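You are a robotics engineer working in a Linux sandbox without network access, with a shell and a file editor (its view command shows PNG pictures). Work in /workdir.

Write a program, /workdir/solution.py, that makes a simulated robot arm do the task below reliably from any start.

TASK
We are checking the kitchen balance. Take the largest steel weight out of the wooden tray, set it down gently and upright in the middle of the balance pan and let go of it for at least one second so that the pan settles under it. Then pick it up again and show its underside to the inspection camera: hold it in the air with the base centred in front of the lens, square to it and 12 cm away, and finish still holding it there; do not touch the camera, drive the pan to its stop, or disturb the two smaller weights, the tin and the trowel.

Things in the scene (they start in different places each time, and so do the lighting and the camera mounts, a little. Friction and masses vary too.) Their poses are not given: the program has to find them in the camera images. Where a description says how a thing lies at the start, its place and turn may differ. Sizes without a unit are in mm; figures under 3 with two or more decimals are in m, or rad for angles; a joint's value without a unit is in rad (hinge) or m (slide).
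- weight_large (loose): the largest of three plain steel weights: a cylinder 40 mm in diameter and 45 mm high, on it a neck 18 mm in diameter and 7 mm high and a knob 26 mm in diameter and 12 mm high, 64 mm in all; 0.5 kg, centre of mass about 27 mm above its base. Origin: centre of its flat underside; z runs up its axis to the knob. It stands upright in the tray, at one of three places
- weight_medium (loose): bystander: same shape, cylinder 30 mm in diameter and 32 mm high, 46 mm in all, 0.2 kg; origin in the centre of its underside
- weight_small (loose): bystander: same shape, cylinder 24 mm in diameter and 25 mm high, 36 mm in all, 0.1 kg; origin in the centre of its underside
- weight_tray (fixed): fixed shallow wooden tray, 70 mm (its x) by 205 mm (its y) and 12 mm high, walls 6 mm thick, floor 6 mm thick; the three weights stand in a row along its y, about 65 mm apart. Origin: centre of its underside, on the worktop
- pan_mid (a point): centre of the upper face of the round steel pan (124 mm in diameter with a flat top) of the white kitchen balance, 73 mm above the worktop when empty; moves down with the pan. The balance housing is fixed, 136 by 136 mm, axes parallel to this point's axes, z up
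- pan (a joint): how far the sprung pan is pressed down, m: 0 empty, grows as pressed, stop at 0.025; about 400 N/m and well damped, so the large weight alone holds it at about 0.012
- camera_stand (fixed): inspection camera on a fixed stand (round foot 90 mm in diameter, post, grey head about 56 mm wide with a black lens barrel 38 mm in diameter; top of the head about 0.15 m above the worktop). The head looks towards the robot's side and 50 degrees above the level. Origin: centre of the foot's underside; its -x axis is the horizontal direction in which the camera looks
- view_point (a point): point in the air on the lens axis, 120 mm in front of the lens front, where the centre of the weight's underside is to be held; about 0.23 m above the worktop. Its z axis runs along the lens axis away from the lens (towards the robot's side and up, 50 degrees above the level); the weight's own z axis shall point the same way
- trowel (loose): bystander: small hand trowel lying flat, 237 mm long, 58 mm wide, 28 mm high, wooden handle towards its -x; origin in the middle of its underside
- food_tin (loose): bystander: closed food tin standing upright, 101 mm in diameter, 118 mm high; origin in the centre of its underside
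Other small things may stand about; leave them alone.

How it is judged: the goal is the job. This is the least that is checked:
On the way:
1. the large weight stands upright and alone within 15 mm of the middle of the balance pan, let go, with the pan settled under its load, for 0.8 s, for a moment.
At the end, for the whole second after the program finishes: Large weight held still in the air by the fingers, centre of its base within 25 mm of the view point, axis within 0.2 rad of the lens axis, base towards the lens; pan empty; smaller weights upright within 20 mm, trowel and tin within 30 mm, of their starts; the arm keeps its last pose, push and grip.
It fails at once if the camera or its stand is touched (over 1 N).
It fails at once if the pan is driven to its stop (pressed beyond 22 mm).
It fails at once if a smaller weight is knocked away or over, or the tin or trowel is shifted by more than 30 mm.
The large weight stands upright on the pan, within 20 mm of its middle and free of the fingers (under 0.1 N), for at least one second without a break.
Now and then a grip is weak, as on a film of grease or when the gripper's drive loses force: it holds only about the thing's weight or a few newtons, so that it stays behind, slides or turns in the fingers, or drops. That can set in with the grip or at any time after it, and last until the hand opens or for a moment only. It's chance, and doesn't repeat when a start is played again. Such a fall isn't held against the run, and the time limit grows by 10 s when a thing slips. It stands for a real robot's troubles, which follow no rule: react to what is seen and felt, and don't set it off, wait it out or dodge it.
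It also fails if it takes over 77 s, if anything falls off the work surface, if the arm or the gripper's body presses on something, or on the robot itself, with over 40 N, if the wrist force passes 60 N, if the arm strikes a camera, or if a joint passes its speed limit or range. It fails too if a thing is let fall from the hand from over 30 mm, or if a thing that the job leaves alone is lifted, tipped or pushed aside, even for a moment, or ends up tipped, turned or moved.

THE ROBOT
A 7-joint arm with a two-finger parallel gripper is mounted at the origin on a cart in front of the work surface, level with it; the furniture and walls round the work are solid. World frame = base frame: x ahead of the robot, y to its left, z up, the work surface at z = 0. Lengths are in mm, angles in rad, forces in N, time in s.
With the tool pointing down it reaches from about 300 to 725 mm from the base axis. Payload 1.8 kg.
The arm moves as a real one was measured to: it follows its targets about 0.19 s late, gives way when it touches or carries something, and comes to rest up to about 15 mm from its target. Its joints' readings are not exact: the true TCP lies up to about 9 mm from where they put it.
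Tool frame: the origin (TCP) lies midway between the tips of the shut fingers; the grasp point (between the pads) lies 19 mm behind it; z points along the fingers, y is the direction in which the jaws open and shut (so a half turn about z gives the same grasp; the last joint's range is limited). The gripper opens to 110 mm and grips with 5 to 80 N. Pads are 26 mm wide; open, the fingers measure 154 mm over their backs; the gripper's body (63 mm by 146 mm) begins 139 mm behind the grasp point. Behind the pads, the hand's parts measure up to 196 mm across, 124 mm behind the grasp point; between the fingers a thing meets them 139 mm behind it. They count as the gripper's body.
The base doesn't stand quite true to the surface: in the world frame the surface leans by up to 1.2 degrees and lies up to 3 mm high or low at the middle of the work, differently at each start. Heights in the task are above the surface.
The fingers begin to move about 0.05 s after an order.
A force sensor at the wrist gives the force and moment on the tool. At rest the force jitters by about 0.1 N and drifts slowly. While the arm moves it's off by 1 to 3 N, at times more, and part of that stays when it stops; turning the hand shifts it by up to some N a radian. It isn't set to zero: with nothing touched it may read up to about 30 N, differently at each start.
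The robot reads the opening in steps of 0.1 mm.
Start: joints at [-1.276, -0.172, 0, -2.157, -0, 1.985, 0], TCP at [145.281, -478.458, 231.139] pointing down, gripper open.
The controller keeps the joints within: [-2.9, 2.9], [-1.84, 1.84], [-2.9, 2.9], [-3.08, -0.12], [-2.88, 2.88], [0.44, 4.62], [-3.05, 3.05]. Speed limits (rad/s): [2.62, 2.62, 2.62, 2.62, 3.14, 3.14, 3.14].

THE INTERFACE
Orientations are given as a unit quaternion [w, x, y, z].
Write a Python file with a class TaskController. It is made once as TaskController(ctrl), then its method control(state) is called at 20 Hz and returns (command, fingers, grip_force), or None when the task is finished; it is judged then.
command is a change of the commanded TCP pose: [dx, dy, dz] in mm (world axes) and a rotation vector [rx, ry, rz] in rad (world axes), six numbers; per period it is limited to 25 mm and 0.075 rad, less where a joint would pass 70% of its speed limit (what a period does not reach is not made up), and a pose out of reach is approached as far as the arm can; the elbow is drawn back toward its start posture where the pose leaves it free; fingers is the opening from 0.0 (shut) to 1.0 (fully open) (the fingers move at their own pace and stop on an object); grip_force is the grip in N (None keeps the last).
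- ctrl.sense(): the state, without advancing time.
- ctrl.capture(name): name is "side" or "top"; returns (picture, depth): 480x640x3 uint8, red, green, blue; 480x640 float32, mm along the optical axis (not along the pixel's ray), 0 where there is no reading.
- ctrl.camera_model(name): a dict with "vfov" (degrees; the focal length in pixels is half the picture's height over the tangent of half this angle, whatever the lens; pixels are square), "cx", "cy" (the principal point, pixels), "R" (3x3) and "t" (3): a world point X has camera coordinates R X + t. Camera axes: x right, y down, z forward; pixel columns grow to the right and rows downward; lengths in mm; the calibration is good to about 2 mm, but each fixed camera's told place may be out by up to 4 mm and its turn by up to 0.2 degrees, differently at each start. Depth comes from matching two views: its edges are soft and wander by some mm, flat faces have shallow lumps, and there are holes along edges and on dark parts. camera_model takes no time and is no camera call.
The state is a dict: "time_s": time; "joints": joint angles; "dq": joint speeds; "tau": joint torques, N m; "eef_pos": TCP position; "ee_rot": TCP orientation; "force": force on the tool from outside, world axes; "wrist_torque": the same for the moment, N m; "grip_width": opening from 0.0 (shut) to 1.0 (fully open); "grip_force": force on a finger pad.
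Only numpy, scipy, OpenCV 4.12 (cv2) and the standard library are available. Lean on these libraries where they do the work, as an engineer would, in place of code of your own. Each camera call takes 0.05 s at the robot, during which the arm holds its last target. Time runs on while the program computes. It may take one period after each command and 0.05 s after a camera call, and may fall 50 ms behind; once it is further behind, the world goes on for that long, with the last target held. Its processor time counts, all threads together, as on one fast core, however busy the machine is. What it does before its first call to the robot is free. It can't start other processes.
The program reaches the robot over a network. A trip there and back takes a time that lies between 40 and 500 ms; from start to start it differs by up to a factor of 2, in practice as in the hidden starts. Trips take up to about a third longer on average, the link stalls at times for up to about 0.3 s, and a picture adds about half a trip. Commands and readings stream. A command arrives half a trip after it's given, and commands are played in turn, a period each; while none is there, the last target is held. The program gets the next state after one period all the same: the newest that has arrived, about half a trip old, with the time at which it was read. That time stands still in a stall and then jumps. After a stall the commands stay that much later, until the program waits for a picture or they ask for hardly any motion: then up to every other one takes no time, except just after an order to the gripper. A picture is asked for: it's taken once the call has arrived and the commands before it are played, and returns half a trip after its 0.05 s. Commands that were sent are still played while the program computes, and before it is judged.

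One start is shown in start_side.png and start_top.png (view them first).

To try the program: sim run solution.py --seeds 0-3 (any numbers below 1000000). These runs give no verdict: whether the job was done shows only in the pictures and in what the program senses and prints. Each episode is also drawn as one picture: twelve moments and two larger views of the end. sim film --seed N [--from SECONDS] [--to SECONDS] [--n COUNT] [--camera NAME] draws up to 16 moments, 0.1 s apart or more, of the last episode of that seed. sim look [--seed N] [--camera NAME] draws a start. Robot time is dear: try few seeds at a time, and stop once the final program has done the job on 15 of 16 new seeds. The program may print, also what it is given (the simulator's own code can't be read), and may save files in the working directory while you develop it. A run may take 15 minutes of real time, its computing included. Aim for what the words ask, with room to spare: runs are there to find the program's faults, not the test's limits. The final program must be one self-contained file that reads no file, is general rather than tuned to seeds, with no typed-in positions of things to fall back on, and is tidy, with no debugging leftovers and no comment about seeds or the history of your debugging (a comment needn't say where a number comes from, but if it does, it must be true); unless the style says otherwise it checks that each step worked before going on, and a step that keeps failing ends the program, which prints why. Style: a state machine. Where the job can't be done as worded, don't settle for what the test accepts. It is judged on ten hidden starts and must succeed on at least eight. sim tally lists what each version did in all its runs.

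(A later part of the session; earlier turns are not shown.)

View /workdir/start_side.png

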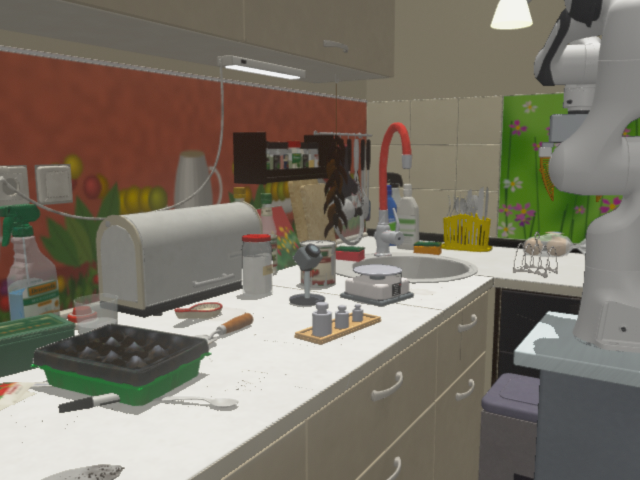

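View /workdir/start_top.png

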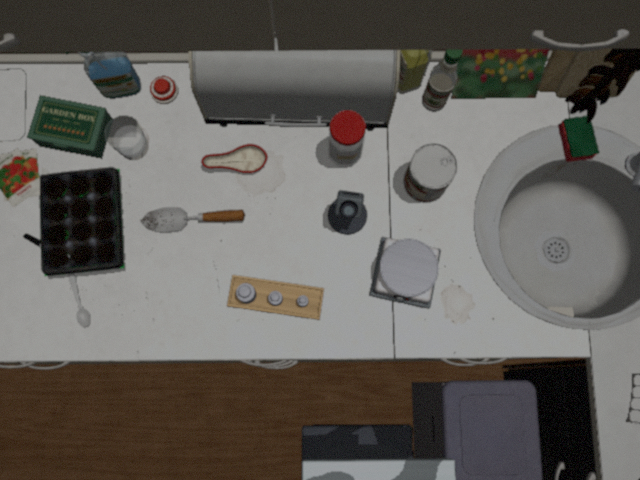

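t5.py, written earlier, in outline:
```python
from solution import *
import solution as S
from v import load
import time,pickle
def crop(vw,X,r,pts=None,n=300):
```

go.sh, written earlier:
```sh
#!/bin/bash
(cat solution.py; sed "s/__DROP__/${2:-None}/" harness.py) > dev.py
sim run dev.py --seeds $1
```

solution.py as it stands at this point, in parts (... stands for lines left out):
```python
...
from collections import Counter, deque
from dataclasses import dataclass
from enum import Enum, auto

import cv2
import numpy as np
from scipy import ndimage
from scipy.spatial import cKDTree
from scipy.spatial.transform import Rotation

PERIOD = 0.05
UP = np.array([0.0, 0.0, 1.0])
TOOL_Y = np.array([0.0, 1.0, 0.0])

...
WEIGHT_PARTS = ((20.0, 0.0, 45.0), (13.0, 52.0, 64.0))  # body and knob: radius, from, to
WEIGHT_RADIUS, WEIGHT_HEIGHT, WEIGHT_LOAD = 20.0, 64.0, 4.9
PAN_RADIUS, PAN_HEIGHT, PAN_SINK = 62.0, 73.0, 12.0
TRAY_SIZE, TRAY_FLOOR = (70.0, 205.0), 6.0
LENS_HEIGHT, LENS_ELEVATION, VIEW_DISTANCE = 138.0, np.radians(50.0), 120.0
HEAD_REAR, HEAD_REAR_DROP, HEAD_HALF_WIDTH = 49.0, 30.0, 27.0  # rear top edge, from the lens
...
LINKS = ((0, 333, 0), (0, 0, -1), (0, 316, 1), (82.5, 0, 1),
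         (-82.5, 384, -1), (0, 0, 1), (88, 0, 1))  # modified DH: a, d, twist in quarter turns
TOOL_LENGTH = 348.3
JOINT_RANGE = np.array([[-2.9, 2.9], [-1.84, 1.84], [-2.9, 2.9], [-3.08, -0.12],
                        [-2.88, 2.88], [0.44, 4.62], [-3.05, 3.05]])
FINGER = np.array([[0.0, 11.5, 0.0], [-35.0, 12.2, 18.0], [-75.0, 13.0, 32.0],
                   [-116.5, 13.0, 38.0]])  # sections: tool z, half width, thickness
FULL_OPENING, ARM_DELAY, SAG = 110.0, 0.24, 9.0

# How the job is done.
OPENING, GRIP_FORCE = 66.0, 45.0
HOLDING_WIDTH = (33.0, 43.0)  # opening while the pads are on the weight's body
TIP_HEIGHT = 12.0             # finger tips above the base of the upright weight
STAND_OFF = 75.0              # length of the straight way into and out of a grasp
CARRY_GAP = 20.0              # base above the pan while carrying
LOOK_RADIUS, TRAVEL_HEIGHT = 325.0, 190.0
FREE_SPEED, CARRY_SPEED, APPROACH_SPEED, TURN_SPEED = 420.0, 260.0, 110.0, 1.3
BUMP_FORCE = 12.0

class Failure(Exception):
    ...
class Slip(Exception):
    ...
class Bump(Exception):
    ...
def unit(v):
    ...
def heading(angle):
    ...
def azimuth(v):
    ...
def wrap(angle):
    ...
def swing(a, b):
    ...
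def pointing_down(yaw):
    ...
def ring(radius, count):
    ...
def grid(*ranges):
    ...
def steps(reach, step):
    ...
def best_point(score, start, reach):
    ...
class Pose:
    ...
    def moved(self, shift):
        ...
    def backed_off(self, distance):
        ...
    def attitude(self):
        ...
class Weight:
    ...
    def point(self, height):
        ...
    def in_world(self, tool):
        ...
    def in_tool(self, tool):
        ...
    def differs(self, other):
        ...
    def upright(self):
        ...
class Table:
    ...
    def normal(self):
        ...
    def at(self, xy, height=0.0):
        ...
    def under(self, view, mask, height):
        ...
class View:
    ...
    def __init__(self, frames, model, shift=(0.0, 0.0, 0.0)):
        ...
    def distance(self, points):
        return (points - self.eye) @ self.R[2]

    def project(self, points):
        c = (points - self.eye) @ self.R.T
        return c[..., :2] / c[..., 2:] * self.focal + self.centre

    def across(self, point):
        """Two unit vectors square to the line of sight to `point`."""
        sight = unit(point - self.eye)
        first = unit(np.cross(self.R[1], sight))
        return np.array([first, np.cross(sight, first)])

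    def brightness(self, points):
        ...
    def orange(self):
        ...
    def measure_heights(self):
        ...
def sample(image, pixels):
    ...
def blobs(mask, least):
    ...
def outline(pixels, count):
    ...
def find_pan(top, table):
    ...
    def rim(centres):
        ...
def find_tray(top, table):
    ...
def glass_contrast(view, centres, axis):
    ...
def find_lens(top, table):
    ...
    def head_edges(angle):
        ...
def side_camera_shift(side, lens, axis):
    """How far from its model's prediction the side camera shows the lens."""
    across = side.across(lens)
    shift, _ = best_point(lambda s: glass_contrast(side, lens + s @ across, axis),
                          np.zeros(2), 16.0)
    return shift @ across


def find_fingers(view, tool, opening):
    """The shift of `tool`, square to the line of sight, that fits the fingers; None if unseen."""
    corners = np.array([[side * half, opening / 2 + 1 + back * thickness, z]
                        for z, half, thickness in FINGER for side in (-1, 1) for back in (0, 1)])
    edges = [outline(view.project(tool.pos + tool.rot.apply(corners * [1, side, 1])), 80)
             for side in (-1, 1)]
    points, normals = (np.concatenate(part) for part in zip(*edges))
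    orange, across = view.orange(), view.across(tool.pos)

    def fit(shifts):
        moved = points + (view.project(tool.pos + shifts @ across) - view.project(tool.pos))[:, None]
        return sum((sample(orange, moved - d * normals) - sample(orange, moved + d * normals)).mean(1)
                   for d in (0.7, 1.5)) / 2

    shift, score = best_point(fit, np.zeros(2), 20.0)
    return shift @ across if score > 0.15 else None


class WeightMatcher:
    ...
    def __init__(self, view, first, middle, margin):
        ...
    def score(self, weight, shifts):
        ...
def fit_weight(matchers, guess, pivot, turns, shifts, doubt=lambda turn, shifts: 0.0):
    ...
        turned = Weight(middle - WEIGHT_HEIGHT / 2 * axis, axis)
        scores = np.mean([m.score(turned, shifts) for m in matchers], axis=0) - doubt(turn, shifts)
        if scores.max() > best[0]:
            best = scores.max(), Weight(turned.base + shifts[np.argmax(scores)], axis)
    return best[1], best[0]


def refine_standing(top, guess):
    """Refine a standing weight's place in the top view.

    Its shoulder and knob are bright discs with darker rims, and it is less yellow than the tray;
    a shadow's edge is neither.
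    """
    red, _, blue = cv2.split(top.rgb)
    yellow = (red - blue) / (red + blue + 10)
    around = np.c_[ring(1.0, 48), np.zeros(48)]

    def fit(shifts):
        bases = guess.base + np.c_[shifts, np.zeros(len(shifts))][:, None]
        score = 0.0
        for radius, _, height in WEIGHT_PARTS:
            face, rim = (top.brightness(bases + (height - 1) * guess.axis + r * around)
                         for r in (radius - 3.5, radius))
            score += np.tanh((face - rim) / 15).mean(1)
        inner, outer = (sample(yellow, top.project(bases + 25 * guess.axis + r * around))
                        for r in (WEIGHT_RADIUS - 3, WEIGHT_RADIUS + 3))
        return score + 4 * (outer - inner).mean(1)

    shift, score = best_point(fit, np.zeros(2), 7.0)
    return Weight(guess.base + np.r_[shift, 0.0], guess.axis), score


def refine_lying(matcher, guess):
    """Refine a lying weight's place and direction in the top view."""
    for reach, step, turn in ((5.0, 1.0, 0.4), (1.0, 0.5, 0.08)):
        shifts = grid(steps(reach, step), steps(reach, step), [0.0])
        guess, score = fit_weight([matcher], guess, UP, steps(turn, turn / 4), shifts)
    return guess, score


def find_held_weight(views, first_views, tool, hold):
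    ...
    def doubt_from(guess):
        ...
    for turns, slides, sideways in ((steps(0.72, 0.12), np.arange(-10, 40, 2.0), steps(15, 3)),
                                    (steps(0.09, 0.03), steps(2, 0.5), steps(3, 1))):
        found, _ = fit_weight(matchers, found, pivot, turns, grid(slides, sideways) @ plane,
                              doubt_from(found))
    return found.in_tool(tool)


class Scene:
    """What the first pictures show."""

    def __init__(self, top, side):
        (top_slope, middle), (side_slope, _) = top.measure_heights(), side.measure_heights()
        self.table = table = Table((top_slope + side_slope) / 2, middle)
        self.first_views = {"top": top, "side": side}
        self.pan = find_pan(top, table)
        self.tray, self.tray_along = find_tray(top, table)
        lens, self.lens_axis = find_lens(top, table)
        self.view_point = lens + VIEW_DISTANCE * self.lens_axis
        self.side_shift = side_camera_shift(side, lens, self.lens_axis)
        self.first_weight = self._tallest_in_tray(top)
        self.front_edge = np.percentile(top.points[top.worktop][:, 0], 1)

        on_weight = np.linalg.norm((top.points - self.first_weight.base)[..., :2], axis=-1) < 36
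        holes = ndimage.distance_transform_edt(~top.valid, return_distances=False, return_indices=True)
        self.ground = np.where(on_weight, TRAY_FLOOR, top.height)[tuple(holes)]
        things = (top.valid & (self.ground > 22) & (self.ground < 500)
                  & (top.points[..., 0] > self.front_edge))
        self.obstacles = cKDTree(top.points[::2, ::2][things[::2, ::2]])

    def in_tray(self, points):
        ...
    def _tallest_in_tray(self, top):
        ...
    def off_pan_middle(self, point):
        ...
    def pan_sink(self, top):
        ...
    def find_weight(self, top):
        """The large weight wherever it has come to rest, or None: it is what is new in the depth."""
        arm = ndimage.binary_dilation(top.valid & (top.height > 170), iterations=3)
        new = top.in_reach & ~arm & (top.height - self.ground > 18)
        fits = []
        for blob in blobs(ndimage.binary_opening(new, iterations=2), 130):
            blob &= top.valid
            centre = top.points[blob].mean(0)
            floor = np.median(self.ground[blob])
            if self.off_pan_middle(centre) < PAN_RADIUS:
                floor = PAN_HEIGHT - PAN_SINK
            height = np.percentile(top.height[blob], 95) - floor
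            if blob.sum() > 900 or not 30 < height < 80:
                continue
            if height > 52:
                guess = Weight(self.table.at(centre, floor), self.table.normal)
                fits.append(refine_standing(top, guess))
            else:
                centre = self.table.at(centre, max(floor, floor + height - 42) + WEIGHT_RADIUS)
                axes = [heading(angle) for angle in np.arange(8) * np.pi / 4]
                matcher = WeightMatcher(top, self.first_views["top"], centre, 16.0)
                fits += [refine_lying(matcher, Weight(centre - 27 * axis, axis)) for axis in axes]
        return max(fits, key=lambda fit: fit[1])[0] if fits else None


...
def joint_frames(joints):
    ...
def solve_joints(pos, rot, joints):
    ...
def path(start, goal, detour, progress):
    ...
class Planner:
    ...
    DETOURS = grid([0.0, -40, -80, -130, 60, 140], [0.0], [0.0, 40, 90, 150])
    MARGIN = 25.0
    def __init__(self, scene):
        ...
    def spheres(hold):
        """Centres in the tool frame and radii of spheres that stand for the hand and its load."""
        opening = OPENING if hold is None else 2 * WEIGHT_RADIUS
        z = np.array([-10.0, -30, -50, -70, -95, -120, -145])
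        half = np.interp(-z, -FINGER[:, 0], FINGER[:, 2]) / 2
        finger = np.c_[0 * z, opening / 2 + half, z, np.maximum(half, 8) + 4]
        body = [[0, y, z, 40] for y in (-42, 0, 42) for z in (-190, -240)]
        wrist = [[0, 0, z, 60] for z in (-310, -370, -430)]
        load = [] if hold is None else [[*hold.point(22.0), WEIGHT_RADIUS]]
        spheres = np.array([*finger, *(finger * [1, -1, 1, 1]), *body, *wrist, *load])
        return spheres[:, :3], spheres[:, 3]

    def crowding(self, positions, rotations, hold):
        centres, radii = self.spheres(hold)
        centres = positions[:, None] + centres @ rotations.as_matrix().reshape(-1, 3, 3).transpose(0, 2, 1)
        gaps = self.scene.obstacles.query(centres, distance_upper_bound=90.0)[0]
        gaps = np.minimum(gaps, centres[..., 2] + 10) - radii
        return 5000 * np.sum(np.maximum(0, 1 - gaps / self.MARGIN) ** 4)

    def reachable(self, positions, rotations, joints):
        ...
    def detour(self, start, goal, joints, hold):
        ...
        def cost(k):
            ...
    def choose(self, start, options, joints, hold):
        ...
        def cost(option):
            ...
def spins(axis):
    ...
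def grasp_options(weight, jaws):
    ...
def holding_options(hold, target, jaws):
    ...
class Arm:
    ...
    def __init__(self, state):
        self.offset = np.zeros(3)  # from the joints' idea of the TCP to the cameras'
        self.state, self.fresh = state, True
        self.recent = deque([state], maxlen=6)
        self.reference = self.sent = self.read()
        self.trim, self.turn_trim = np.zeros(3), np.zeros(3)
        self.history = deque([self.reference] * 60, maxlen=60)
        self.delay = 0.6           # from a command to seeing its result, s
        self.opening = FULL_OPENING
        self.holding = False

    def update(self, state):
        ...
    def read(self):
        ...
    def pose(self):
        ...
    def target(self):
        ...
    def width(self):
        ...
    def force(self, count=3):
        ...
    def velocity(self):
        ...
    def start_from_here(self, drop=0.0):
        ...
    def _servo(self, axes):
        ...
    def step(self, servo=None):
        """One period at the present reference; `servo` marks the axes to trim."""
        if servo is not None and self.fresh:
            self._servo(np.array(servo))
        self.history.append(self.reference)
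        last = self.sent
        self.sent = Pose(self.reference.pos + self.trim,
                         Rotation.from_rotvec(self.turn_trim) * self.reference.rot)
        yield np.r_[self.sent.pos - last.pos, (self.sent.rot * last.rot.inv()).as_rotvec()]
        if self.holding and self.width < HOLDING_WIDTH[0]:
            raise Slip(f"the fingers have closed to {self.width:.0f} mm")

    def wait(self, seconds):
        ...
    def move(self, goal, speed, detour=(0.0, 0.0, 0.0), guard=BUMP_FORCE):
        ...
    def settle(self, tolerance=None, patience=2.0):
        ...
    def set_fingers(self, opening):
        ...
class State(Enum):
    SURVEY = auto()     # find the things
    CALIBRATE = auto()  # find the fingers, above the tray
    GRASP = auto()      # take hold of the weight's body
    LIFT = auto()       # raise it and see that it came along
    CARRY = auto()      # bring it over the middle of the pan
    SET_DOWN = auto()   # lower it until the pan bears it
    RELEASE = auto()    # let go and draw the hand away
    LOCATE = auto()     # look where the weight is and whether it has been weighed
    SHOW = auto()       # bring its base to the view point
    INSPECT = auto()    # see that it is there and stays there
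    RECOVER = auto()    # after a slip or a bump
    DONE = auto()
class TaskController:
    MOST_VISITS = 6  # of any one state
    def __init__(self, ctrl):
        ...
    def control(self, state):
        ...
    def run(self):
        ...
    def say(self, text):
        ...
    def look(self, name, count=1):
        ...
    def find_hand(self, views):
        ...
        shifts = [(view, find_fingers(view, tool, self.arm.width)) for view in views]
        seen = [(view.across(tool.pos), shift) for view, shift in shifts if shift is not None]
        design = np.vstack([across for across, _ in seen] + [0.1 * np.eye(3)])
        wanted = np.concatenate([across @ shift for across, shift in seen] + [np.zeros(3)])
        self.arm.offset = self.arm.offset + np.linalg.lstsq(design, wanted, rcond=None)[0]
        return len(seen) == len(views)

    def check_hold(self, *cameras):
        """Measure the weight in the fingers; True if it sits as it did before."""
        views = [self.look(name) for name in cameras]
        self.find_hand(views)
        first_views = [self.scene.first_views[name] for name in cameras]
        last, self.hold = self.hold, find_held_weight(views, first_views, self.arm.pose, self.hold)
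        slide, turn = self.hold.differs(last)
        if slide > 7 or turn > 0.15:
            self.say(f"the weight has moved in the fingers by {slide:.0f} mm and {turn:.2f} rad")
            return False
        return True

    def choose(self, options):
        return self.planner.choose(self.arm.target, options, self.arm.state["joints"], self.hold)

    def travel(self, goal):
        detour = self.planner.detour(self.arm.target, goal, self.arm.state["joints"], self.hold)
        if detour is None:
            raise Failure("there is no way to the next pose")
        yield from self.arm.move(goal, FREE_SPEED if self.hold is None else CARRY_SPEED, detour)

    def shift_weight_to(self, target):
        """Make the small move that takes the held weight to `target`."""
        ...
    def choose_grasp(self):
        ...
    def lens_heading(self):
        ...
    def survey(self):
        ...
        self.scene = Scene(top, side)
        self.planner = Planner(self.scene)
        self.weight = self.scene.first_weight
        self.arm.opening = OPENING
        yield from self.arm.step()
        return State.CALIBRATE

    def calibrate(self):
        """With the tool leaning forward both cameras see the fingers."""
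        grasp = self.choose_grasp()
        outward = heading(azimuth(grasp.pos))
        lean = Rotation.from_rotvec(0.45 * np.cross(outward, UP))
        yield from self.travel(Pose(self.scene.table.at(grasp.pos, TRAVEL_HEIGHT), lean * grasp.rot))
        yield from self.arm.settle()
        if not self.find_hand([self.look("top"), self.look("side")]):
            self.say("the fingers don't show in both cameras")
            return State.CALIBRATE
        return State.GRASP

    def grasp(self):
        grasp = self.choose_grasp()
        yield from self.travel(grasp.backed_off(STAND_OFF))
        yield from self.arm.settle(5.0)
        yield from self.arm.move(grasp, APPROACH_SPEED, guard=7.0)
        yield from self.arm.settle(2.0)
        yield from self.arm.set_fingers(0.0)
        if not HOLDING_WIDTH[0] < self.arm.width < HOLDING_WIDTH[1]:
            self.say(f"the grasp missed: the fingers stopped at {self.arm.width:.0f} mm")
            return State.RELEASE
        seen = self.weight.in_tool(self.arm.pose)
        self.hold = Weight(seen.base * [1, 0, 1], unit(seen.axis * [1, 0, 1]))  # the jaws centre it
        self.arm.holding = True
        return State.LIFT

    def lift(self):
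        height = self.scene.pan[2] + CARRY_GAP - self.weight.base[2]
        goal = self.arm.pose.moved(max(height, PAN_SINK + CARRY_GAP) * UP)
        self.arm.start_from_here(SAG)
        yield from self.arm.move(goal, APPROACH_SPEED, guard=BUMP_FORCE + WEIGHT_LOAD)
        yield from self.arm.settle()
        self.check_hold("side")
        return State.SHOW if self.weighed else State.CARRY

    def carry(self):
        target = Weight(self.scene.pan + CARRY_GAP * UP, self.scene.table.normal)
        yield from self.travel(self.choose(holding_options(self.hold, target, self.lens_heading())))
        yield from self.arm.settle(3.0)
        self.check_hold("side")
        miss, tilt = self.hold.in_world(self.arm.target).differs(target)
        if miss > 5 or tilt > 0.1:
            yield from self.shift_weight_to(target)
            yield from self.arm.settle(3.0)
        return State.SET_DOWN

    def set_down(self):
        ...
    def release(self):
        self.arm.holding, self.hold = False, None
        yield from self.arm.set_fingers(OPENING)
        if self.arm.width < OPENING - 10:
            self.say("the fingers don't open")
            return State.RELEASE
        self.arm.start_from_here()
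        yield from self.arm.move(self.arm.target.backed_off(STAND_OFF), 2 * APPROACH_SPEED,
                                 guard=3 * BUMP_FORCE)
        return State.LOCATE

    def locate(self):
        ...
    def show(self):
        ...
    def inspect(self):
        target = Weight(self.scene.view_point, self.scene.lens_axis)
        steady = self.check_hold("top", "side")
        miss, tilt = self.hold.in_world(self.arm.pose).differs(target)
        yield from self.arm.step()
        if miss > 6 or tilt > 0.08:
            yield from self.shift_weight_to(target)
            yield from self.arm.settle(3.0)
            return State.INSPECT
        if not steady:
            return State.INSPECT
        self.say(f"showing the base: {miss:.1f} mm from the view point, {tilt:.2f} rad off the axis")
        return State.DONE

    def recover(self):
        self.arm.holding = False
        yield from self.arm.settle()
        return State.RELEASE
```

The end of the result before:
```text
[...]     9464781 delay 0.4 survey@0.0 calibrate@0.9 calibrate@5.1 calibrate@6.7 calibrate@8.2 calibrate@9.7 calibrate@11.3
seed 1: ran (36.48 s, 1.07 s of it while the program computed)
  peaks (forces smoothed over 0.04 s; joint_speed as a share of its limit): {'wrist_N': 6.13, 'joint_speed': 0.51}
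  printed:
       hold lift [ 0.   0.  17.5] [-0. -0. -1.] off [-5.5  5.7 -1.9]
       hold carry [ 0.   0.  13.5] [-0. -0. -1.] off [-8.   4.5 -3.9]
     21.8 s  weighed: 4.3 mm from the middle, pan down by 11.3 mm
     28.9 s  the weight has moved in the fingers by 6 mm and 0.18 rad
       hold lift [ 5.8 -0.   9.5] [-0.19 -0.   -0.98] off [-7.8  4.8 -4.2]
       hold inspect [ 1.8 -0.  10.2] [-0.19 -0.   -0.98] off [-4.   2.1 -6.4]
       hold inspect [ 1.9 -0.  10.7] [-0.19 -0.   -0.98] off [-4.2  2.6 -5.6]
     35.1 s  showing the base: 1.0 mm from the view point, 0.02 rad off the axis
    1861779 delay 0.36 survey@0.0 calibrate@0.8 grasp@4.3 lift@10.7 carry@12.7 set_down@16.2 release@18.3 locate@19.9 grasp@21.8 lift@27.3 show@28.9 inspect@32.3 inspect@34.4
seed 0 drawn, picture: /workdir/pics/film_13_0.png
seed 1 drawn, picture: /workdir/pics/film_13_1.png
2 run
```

```bash
cd /workdir; cat > rp.py <<'E'
from t5 import *
import sys
def fpts(tool,w):
    c=np.array([[s*h,w/2+1+b*t,z] for z,h,t in FINGER for s in(-1,1) for b in(0,1)])
    return tool.pos+tool.rot.apply(np.r_[c,c*[1,-1,1]])
def replay(tag):
    log,pics=pickle.load(open(f'logs/r{tag}.pk','rb'))
    sc=Scene(View([p[2] for p in pics[:2]],pics[0][3]),View([pics[2][2]],pics[2][3]))
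    return log,pics,sc
def mk(p,sc): return View([p[2]],p[3],sc.side_shift if p[1]=='side' else np.zeros(3))
if __name__=='__main__':
  O=[]
  for tag in sys.argv[1:]:
    log,pics,sc=replay(tag);row=[]
    for p in pics[3:]:
        cur,n,_,_,st,off,hold=p
        v=mk(p,sc);tool=Arm(st).read().moved(off);w=st['grip_width']*110
        if cur=='locate':
            v.measure_heights();W=sc.find_weight(v)
            im=crop(v,W.point(30),30,wpts(W)) if W else cv2.resize(p[2][0][...,::-1],(300,300))
        else:
            sh=find_fingers(v,tool,w)
            if sh is not None: tool=tool.moved(sh)
            pts=fpts(tool,w)
            if hold is not None:
                h=find_held_weight([v],[sc.first_views[n]],tool,Weight(*hold));pts=wpts(h.in_world(tool));print(tag,cur,n,h.base.round(1),h.axis.round(2),None if sh is None else sh.round(1))
            im=crop(v,tool.pos-tool.rot.apply(UP)*(30 if hold else 60),35 if hold else 60,pts)
        cv2.putText(im,f"{cur} {st['time_s']:.1f}",(3,14),0,.5,(0,255,255),1);row.append(im)
    row+=[row[0]*0]*(-len(row)%6);O+=[np.hstack(row[i:i+6]) for i in range(0,len(row),6)]
  cv2.imwrite('m.png',np.vstack(O))
E
python3 rp.py 9464781 1861779
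```

View /workdir/m.png

View /workdir/pics/film_13_1.png

```text
1861779 lift side [ 0.   0.  17.5] [-0. -0. -1.] [1.5 0.6 0.8]
1861779 carry side [-6.   0.  15.6] [-0.03 -0.   -1.  ] [-2.6 -1.2 -2. ]
1861779 lift side [ 5.8 -0.   9.5] [-0.19 -0.   -0.98] [ 0.3  0.3 -0.4]
1861779 inspect top [ 1.8 -0.  10.2] [-0.19 -0.   -0.98] [ 2.7 -3.2  0.4]
1861779 inspect side [ 5.8 -0.  10. ] [-0.19 -0.   -0.98] [ 1.9  1.4 -1.6]
1861779 inspect top [ 2.3 -0.  12.7] [-0.19 -0.   -0.98] [-0.4  0.  -0.1]
1861779 inspect side [ 1.8 -0.  10.2] [-0.19 -0.   -0.98] [0.4 0.1 0.8]
```

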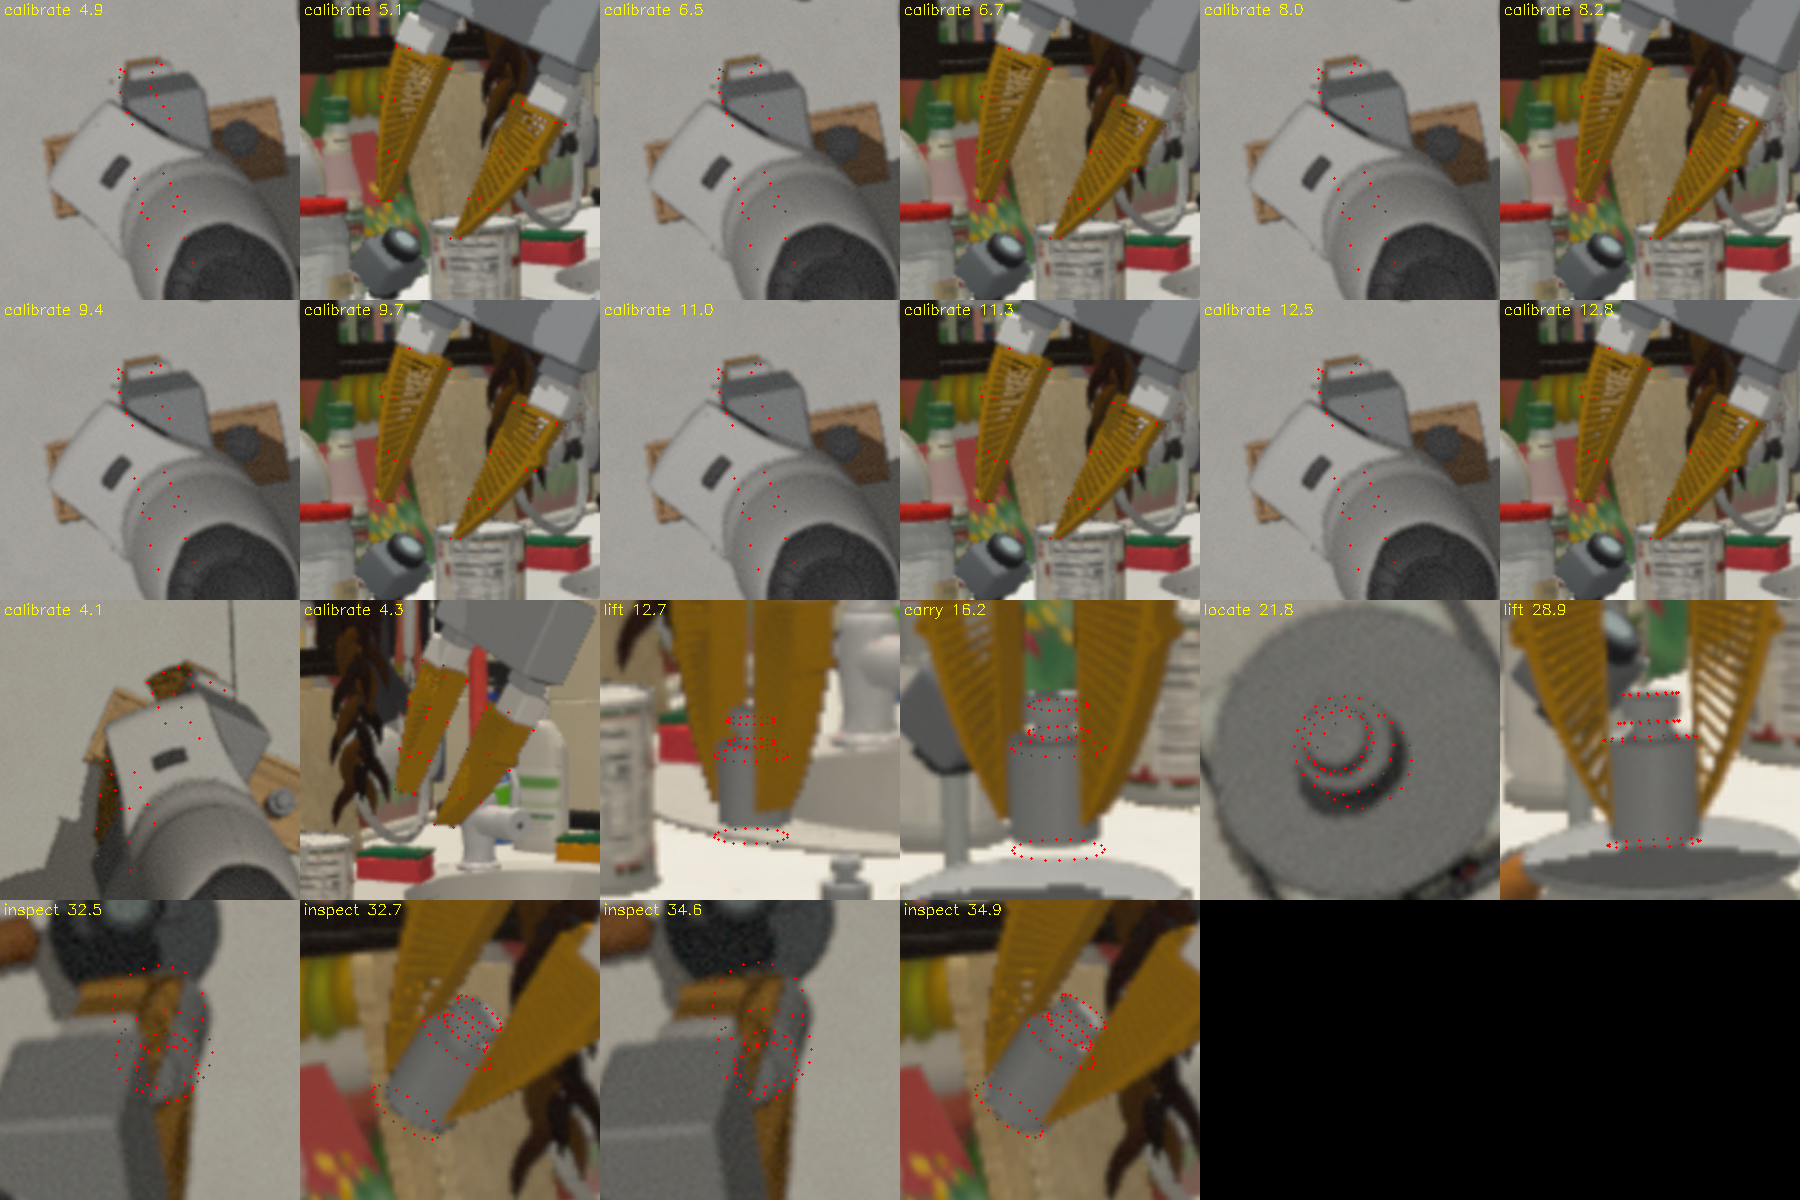

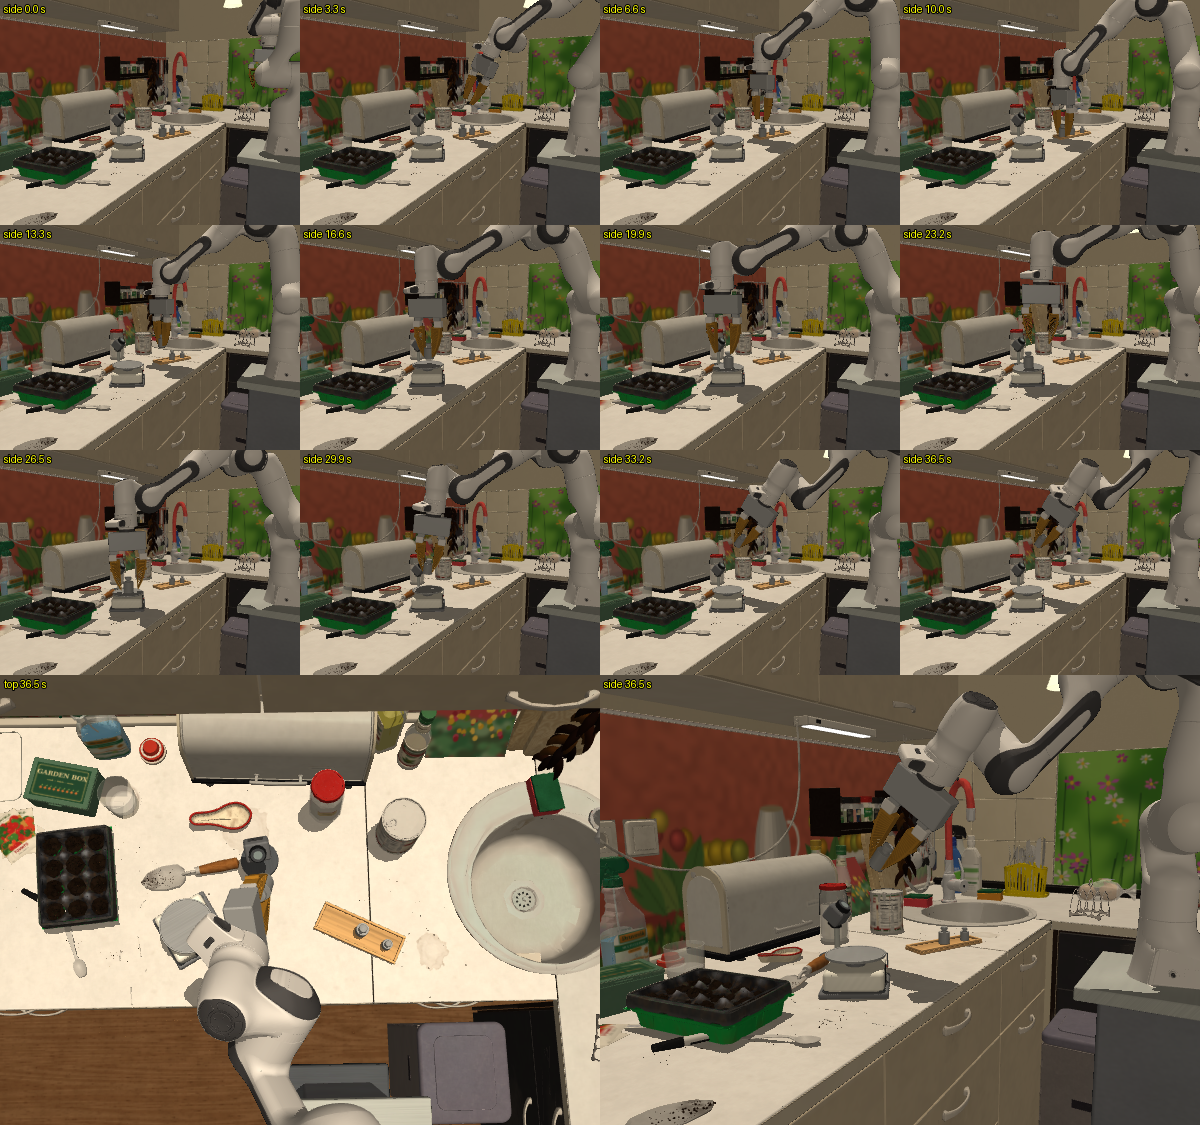

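```bash
cd /workdir; python3 - <<'E'
s=open('solution.py').read()
a=s.index('def find_fingers');b=s.index('def refine_standing')
s=s[:a]+'''def finger_corners(tool, opening):
    """The corners of each of the two fingers, in the world."""
    corners = np.array([[side * half, opening / 2 + 1 + back * thickness, z]
                        for z, half, thickness in FINGER for side in (-1, 1) for back in (0, 1)])
    return [tool.pos + tool.rot.apply(corners * [1, side, 1]) for side in (-1, 1)]


def find_fingers(view, tool, opening):
    """The shift of `tool`, square to the line of sight, that fits the fingers; None if unseen."""
    edges = [outline(view.project(corners), 80) for corners in finger_corners(tool, opening)]
    points, normals = (np.concatenate(part) for part in zip(*edges))
    orange, across = view.orange(), view.across(tool.pos)

    def fit(shifts):
        moved = points + view.image_shifts(tool.pos, shifts @ across)[:, None]
        return sum((sample(orange, moved - d * normals) - sample(orange, moved + d * normals)).mean(1)
                   for d in (0.7, 1.5)) / 2

    shift, score = best_point(fit, np.zeros(2), 20.0)
    return shift @ across if score > 0.2 else None


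def covered(pixels, spots):
    """Which of `spots` lie in the convex hull of `pixels`."""
    sides = ConvexHull(pixels).equations
    return np.all(spots @ sides[:, :2].T + sides[:, 2] < 0, axis=1)


def silhouette(view, weight):
    """The pixels that the weight would cover."""
    face = swing(UP, weight.axis).as_matrix().T[:2]
    parts = [view.project(np.concatenate([weight.point(h) + ring(radius - 0.5, 16) @ face
                                          for h in ends])) for radius, *ends in WEIGHT_PARTS]
    spots = view.project(weight.point(WEIGHT_HEIGHT / 2)) + grid(steps(30, 1.0), steps(30, 1.0))
    return spots[covered(parts[0], spots) | covered(parts[1], spots)]


def fit_silhouette(view, evidence, guess, pivot, turns, shifts):
    """The best of `guess` turned about its middle and shifted, and its score (1 at most).

    `evidence` is +1 where a pixel speaks for the weight and -1 where it speaks against it.
    """
    middle, area, fits = guess.point(WEIGHT_HEIGHT / 2), len(silhouette(view, guess)), []
    moves = view.image_shifts(middle, shifts)[:, None]
    for turn in turns:
        axis = Rotation.from_rotvec(turn * pivot).apply(guess.axis)
        turned = Weight(middle - WEIGHT_HEIGHT / 2 * axis, axis)
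        scores = sample(evidence, silhouette(view, turned) + moves).sum(1) / area
        scores -= 0.001 * np.linalg.norm(shifts, axis=1) + 0.05 * abs(turn)
        fits.append((Weight(turned.base + shifts[np.argmax(scores)], axis), scores.max()))
    return max(fits, key=lambda fit: fit[1])


def held_evidence(view, first, tool, opening):
    """Evidence for the held weight: grey, new since the `first` view, and as near as the hand."""
    behind = view.depth - view.distance(tool.pos)
    far = view.valid & ((behind > 70) | (first.valid & (view.depth > first.depth - 25)))
    near = view.valid & ~far
    new = np.maximum(np.clip(abs(view.rgb - first.rgb).sum(2) / 30 - 0.3, 0, 1),
                     ndimage.binary_erosion(near, iterations=2))
    grey = np.clip(2 - np.ptp(view.rgb, axis=2) / (0.22 * view.grey + 4), 0, 1)
    evidence = 2 * np.minimum(new, grey) * ~ndimage.binary_erosion(far) - 1
    hidden = (view.valid & (behind < -90)).astype(np.uint8)
    nearer = min(finger_corners(tool, opening), key=lambda c: np.linalg.norm(c.mean(0) - view.eye))
    cv2.fillConvexPoly(hidden, cv2.convexHull(np.round(16 * view.project(nearer)).astype(np.int32)),
                       1, shift=4)
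    return evidence * (1 - hidden)


def find_held_weight(view, first, tool, opening, hold):
    """The weight's pose in the tool frame, last known as `hold`.

    One view shows well how far it has slid. A turn is believed only if it fits clearly better.
    """
    last, pivot = hold.in_world(tool), tool.rot.apply(TOOL_Y)
    evidence = held_evidence(view, first, tool, opening)
    plane = np.array([-last.axis, np.cross(pivot, last.axis)])
    slid, slid_score = fit_silhouette(view, evidence, last, pivot, [0.0],
                                      grid(np.arange(-10, 40, 0.5), [0.0]) @ plane)
    turned, turned_score = fit_silhouette(view, evidence, slid, pivot, steps(0.8, 0.1),
                                          grid(steps(10, 2), steps(15, 3)) @ plane)
    return (turned if turned_score > slid_score + 0.1 else slid).in_tool(tool)


'''+s[b:]
a=s.index('def refine_lying');b=s.index('class Scene')
s=s[:a]+'''def refine_lying(top, rise, centre):
    """A lying weight's pose from `rise`, the height that is new in the top view."""
    evidence = np.clip((rise - 17) / 8, -1, 1) * top.valid
    shifts = grid(steps(6, 1.5), steps(6, 1.5), [0.0])
    guesses = [Weight(centre - 27 * heading(a), heading(a)) for a in np.arange(8) * np.pi / 4]
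    return max((fit_silhouette(top, evidence, guess, UP, steps(0.4, 0.1), shifts)
                for guess in guesses), key=lambda fit: fit[1])


'''+s[b:]
s=s.replace("import cKDTree","import ConvexHull, cKDTree")
s=s.replace('''    def across(self, point):''','''    def image_shifts(self, point, shifts):
        return self.project(point + shifts) - self.project(point)

    def across(self, point):''')
s=s.replace('''        self.first_views = {"top": top, "side": side}
''','''        self.top_eye, self.first_side_view = top.eye, side
''')
a=s.index('                axes = [heading(angle) for');b=s.index('        return max(fits, key=lambda fit: fit[1])[0] if fits')
s=s[:a]+'''                fits.append(refine_lying(top, top.height - floor, centre))
'''+s[b:]
a=s.index('    def check_hold');b=s.index('        slide, turn = self.hold.differs')
s=s[:a]+'''    def check_hold(self):
        """Measure the weight in the fingers; True if it sits as it did before."""
        side, last = self.look("side"), self.hold
        self.find_hand([side])
        self.hold = find_held_weight(side, self.scene.first_side_view, self.arm.pose,
                                     self.arm.width, last)
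'''+s[b:]
s=s.replace('check_hold("side")','check_hold()').replace('check_hold("top", "side")','check_hold()')
a=s.index('    def calibrate');b=s.index('    def grasp(self)')
s=s[:a]+'''    def calibrate(self):
        """Lean the hand out of the top camera's line of sight, so that both cameras see the fingers."""
        grasp = self.choose_grasp()
        pos, jaws = self.scene.table.at(grasp.pos, TRAVEL_HEIGHT), grasp.rot.apply(TOOL_Y)
        slant = np.arcsin(np.cross(-UP, unit(pos - self.scene.top_eye)) @ jaws)
        for lean in sorted((slant + 0.55, slant - 0.55), key=abs):
            pose = Pose(pos, Rotation.from_rotvec(lean * jaws) * grasp.rot)
            if self.route(pose) is None:
                continue
            yield from self.travel(pose)
            yield from self.arm.settle()
            if self.find_hand([self.look("top"), self.look("side")]):
                return State.GRASP
        raise Failure("the fingers don't show in both cameras")

'''+s[b:]
s=s.replace('''    def travel(self, goal):
        detour = self.planner.detour(self.arm.target, goal, self.arm.state["joints"], self.hold)
''','''    def route(self, goal):
        return self.planner.detour(self.arm.target, goal, self.arm.state["joints"], self.hold)

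    def travel(self, goal):
        detour = self.route(goal)
''')
s=s.replace("wrist = [[0, 0, z, 60] for z in (-310, -370, -430)]","wrist = [[0, 0, -300, 85], [0, 0, -370, 60], [0, 0, -430, 60]]").replace("distance_upper_bound=90.0","distance_upper_bound=120.0")
open('solution.py','w').write(s)

s=open('rp.py').read()
s=s.replace("""if hold is not None:
                h=find_held_weight([v],[sc.first_views[n]],tool,Weight(*hold));""","""if hold is not None and n=='side':
                hh=Weight(np.array([0,0,12.]),-UP) if NOM else Weight(*hold);ev=held_evidence(v,sc.first_side_view,tool,w)
                last=hh.in_world(tool);pv=tool.rot.apply(TOOL_Y);pl=np.array([-last.axis,np.cross(pv,last.axis)])
                a,sa=fit_silhouette(v,ev,last,pv,[0.],grid(np.arange(-10,40,.5),[0.])@pl);b,sb=fit_silhouette(v,ev,a,pv,steps(.8,.1),grid(steps(10,2),steps(15,3))@pl);print('   ',round(sa,2),round(sb,2),b.in_tool(tool).base.round(),b.in_tool(tool).axis.round(2),end=' ')
                v2=mk(p,sc);v2.rgb=np.dstack([(ev+1)*127]*3);row.append(crop(v2,tool.pos-tool.rot.apply(UP)*30,35,wpts(a)))
                h=find_held_weight(v,sc.first_side_view,tool,w,hh);""").replace("import sys","import sys,os;NOM=os.environ.get('NOM')")
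open('rp.py','w').write(s)
E
NOM=1 python3 rp.py 1861779
```

View /workdir/m.png

```text
    0.48 0.53 [-3.  0. 11.] [ 0. -0. -1.] 1861779 lift side [ 0.  0. 11.] [-0. -0. -1.] [1.5 0.6 0.8]
    0.79 0.81 [-3.  0. 11.] [ 0.  0. -1.] 1861779 carry side [ 0.   0.  10.5] [-0.  0. -1.] [-2.6 -1.2 -2. ]
    0.88 0.89 [6. 0. 7.] [ 0. -0. -1.] 1861779 lift side [-0.  0.  9.] [ 0. -0. -1.] [ 0.3  0.3 -0.4]
    0.78 0.8 [-6.  0. 10.] [ 0. -0. -1.] 1861779 inspect side [0.  0.  7.5] [ 0. -0. -1.] [ 1.9  1.4 -1.6]
    0.78 0.81 [-6. -0. 12.] [ 0. -0. -1.] 1861779 inspect side [-0.  -0.   7.5] [-0. -0. -1.] [0.4 0.1 0.8]
```

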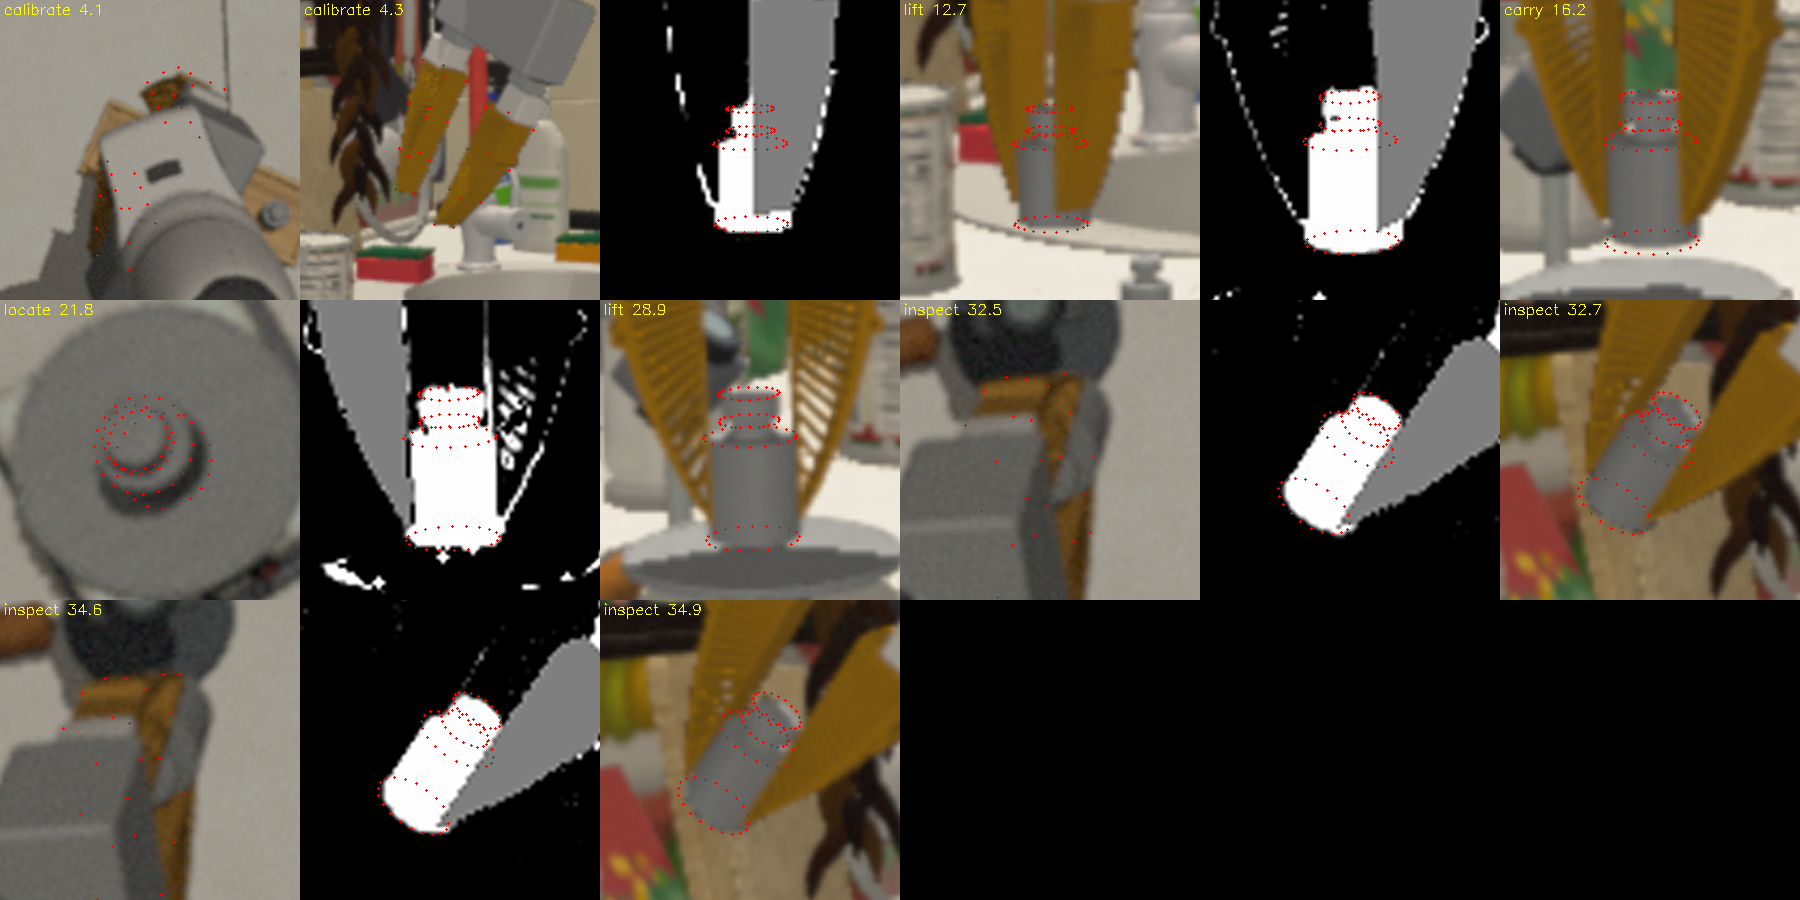

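```bash
cd /workdir; python3 - <<'E'
s=open('solution.py').read()
s=s.replace("        self.holding = False\n\n    def update","        self.least_width = 0.0     # below this the fingers have lost what they held\n\n    def update")
s=s.replace("if self.holding and self.width < HOLDING_WIDTH[0]:","if self.width < self.least_width:")
s=s.replace("        self.arm.holding = True\n","        self.arm.least_width = HOLDING_WIDTH[0]\n")
s=s.replace("self.arm.holding, self.hold = False, None","self.arm.least_width, self.hold = 0.0, None")
a=s.index('    def lift(self)');b=s.index('    def carry')
s=s[:a]+'''    def lift(self):
        base = self.hold.in_world(self.arm.pose).base
        goal = self.arm.pose.moved(max(self.scene.pan[2] + CARRY_GAP - base[2], 30.0) * UP)
        self.arm.start_from_here(SAG)
        yield from self.arm.move(goal, APPROACH_SPEED, guard=BUMP_FORCE + WEIGHT_LOAD)
        yield from self.arm.settle()
        firm = self.check_hold() and self.arm.width > HOLDING_WIDTH[0]
        return State.SHOW if self.weighed and firm else State.CARRY

'''+s[b:]
a=s.index('    def recover')
s=s[:a]+'''    def recover(self):
        """Stop, and go on with the weight if it still hangs in the fingers, else without it."""
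        self.arm.least_width = 0.0
        yield from self.arm.settle()
        if self.hold is None or self.arm.width < EMPTY_WIDTH:
            return State.RELEASE
        if self.arm.width < HOLDING_WIDTH[0]:  # the pads have caught the knob
            self.hold = Weight(np.array([0.0, 0.0, WEIGHT_HEIGHT - 14]), -UP)
        self.arm.least_width = self.arm.width - 6
        return State.LIFT
'''
s=s.replace("TIP_HEIGHT = 12.0 ","EMPTY_WIDTH = 10.0\nTIP_HEIGHT = 12.0 ")
open('solution.py','w').write(s)
s=open('harness.py').read()
s=s.replace("s.trace))\n","""s.trace))
        g=[(l[1]['time_s'],l[0]) for l in s.log if l[4]==0 and l[0] not in('grasp','release') and l[1]['grip_force']<35]
        if g: print('   low grip force',g[0],g[-1],len(g))
""")
open('harness.py','w').write(s)
E
./go.sh 0,2,3,4 2>&1 || ./go.sh 2-5
```

```text
seed 0: ran (40.59 s, 0.97 s of it while the program computed)
  peaks (forces smoothed over 0.04 s; joint_speed as a share of its limit): {'wrist_N': 6.3, 'joint_speed': 0.44}
  printed:
       hold lift [ 0.2 -0.  13.1] [-0.01  0.   -1.  ] off [-2.5  1.9 -4.1]
     16.6 s  the weight has moved in the fingers by 8 mm and 0.00 rad
       hold carry [ 0.3  0.  21.1] [-0.01  0.   -1.  ] off [-1.3  2.2 -3. ]
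     26.3 s  weighed: 4.0 mm from the middle, pan down by 12.3 mm
       hold lift [ 0.2 -0.  14.6] [-0.01 -0.   -1.  ] off [-1.   2.5 -4.1]
       hold inspect [ 0.2 -0.  10.1] [-0.01  0.   -1.  ] off [-1.4  2.3 -4.2]
     39.2 s  showing the base: 5.0 mm from the view point, 0.02 rad off the axis
    2735556 delay 0.4 survey@0.0 calibrate@0.9 grasp@5.1 lift@10.2 carry@12.3 set_down@19.7 release@22.6 locate@24.1 grasp@26.3 lift@33.2 show@35.0 inspect@38.7
seed 2: ran (45.66 s, 1.09 s of it while the program computed)
  peaks (forces smoothed over 0.04 s; joint_speed as a share of its limit): {'wrist_N': 5.95, 'joint_speed': 0.54}
  printed:
       hold lift [-0.7  0.  10.9] [-0.02 -0.   -1.  ] off [-4.7  2.7  0.4]
     18.6 s  the weight has moved in the fingers by 8 mm and 0.00 rad
       hold carry [-0.6  0.  18.9] [-0.02 -0.   -1.  ] off [-1.7  4.7 -1.4]
     27.9 s  weighed: 4.6 mm from the middle, pan down by 11.9 mm
       hold lift [-2. -0. 15.] [-0.02 -0.   -1.  ] off [-1.9  4.3 -0.3]
     41.8 s  the weight has moved in the fingers by 7 mm and 0.00 rad
       hold inspect [-2.2  0.   8. ] [-0.02  0.   -1.  ] off [-3.4  3.7 -1.9]
       hold inspect [-2.2  0.   7. ] [-0.02  0.   -1.  ] off [-3.   3.9 -2.3]
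     44.3 s  showing the base: 1.5 mm from the view point, 0.02 rad off the axis
    7073277 delay 0.36 survey@0.0 calibrate@0.8 grasp@5.5 lift@11.4 carry@13.4 set_down@21.7 release@24.6 locate@26.2 grasp@27.9 lift@36.1 show@38.0 inspect@41.6 inspect@43.8
seed 3: ran (38.56 s, 0.85 s of it while the program computed)
  peaks (forces smoothed over 0.04 s; joint_speed as a share of its limit): {'wrist_N': 5.96, 'joint_speed': 0.48}
  printed:
       hold lift [-0.1  0.  13.3] [-0.02  0.   -1.  ] off [-6.5  1.5  2. ]
     16.1 s  the weight has moved in the fingers by 8 mm and 0.00 rad
       hold carry [-0.  -0.  20.8] [-0.02  0.   -1.  ] off [-8.3  0.6  0.8]
     25.4 s  weighed: 5.3 mm from the middle, pan down by 12.3 mm
       hold lift [ 0.3 -0.  11.9] [-0.01  0.   -1.  ] off [-7.7  1.1  0.4]
       hold inspect [ 0.3 -0.  10.4] [-0.01  0.   -1.  ] off [-6.   2.1  1.2]
     37.0 s  showing the base: 3.4 mm from the view point, 0.02 rad off the axis
    7615645 delay 0.39 survey@0.0 calibrate@0.9 grasp@4.8 lift@9.9 carry@12.1 set_down@18.8 release@21.8 locate@23.5 grasp@25.4 lift@31.2 show@32.8 inspect@36.6
seed 4: ran (38.88 s, 1.01 s of it while the program computed)
  peaks (forces smoothed over 0.04 s; joint_speed as a share of its limit): {'wrist_N': 6.26, 'joint_speed': 0.58}
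  printed:
       hold lift [ 0.1  0.  10.4] [-0.02  0.   -1.  ] off [-11.1   2.2  -4.5]
     17.2 s  the weight has moved in the fingers by 11 mm and 0.00 rad
       hold carry [ 0.3 -0.  21.4] [-0.02  0.   -1.  ] off [-8.2  3.5 -3.9]
     26.2 s  weighed: 4.3 mm from the middle, pan down by 11.7 mm
       hold lift [ 0.6 -0.   8.5] [-0.01  0.   -1.  ] off [-8.8  3.6 -5.8]
       hold inspect [ 0.6 -0.   9.5] [-0.01 -0.   -1.  ] off [-9.8  3.  -5. ]
     37.3 s  showing the base: 2.8 mm from the view point, 0.01 rad off the axis
    201082 delay 0.35 survey@0.0 calibrate@0.8 grasp@5.0 lift@10.9 carry@12.9 set_down@19.8 release@22.6 locate@24.2 grasp@26.2 lift@31.6 show@33.2 inspect@36.9
seed 0 drawn, picture: /workdir/pics/film_17_0.png
seed 2 drawn, picture: /workdir/pics/film_17_2.png
seed 3 drawn, picture: /workdir/pics/film_17_3.png
seed 4 drawn, picture: /workdir/pics/film_17_4.png
4 run
```

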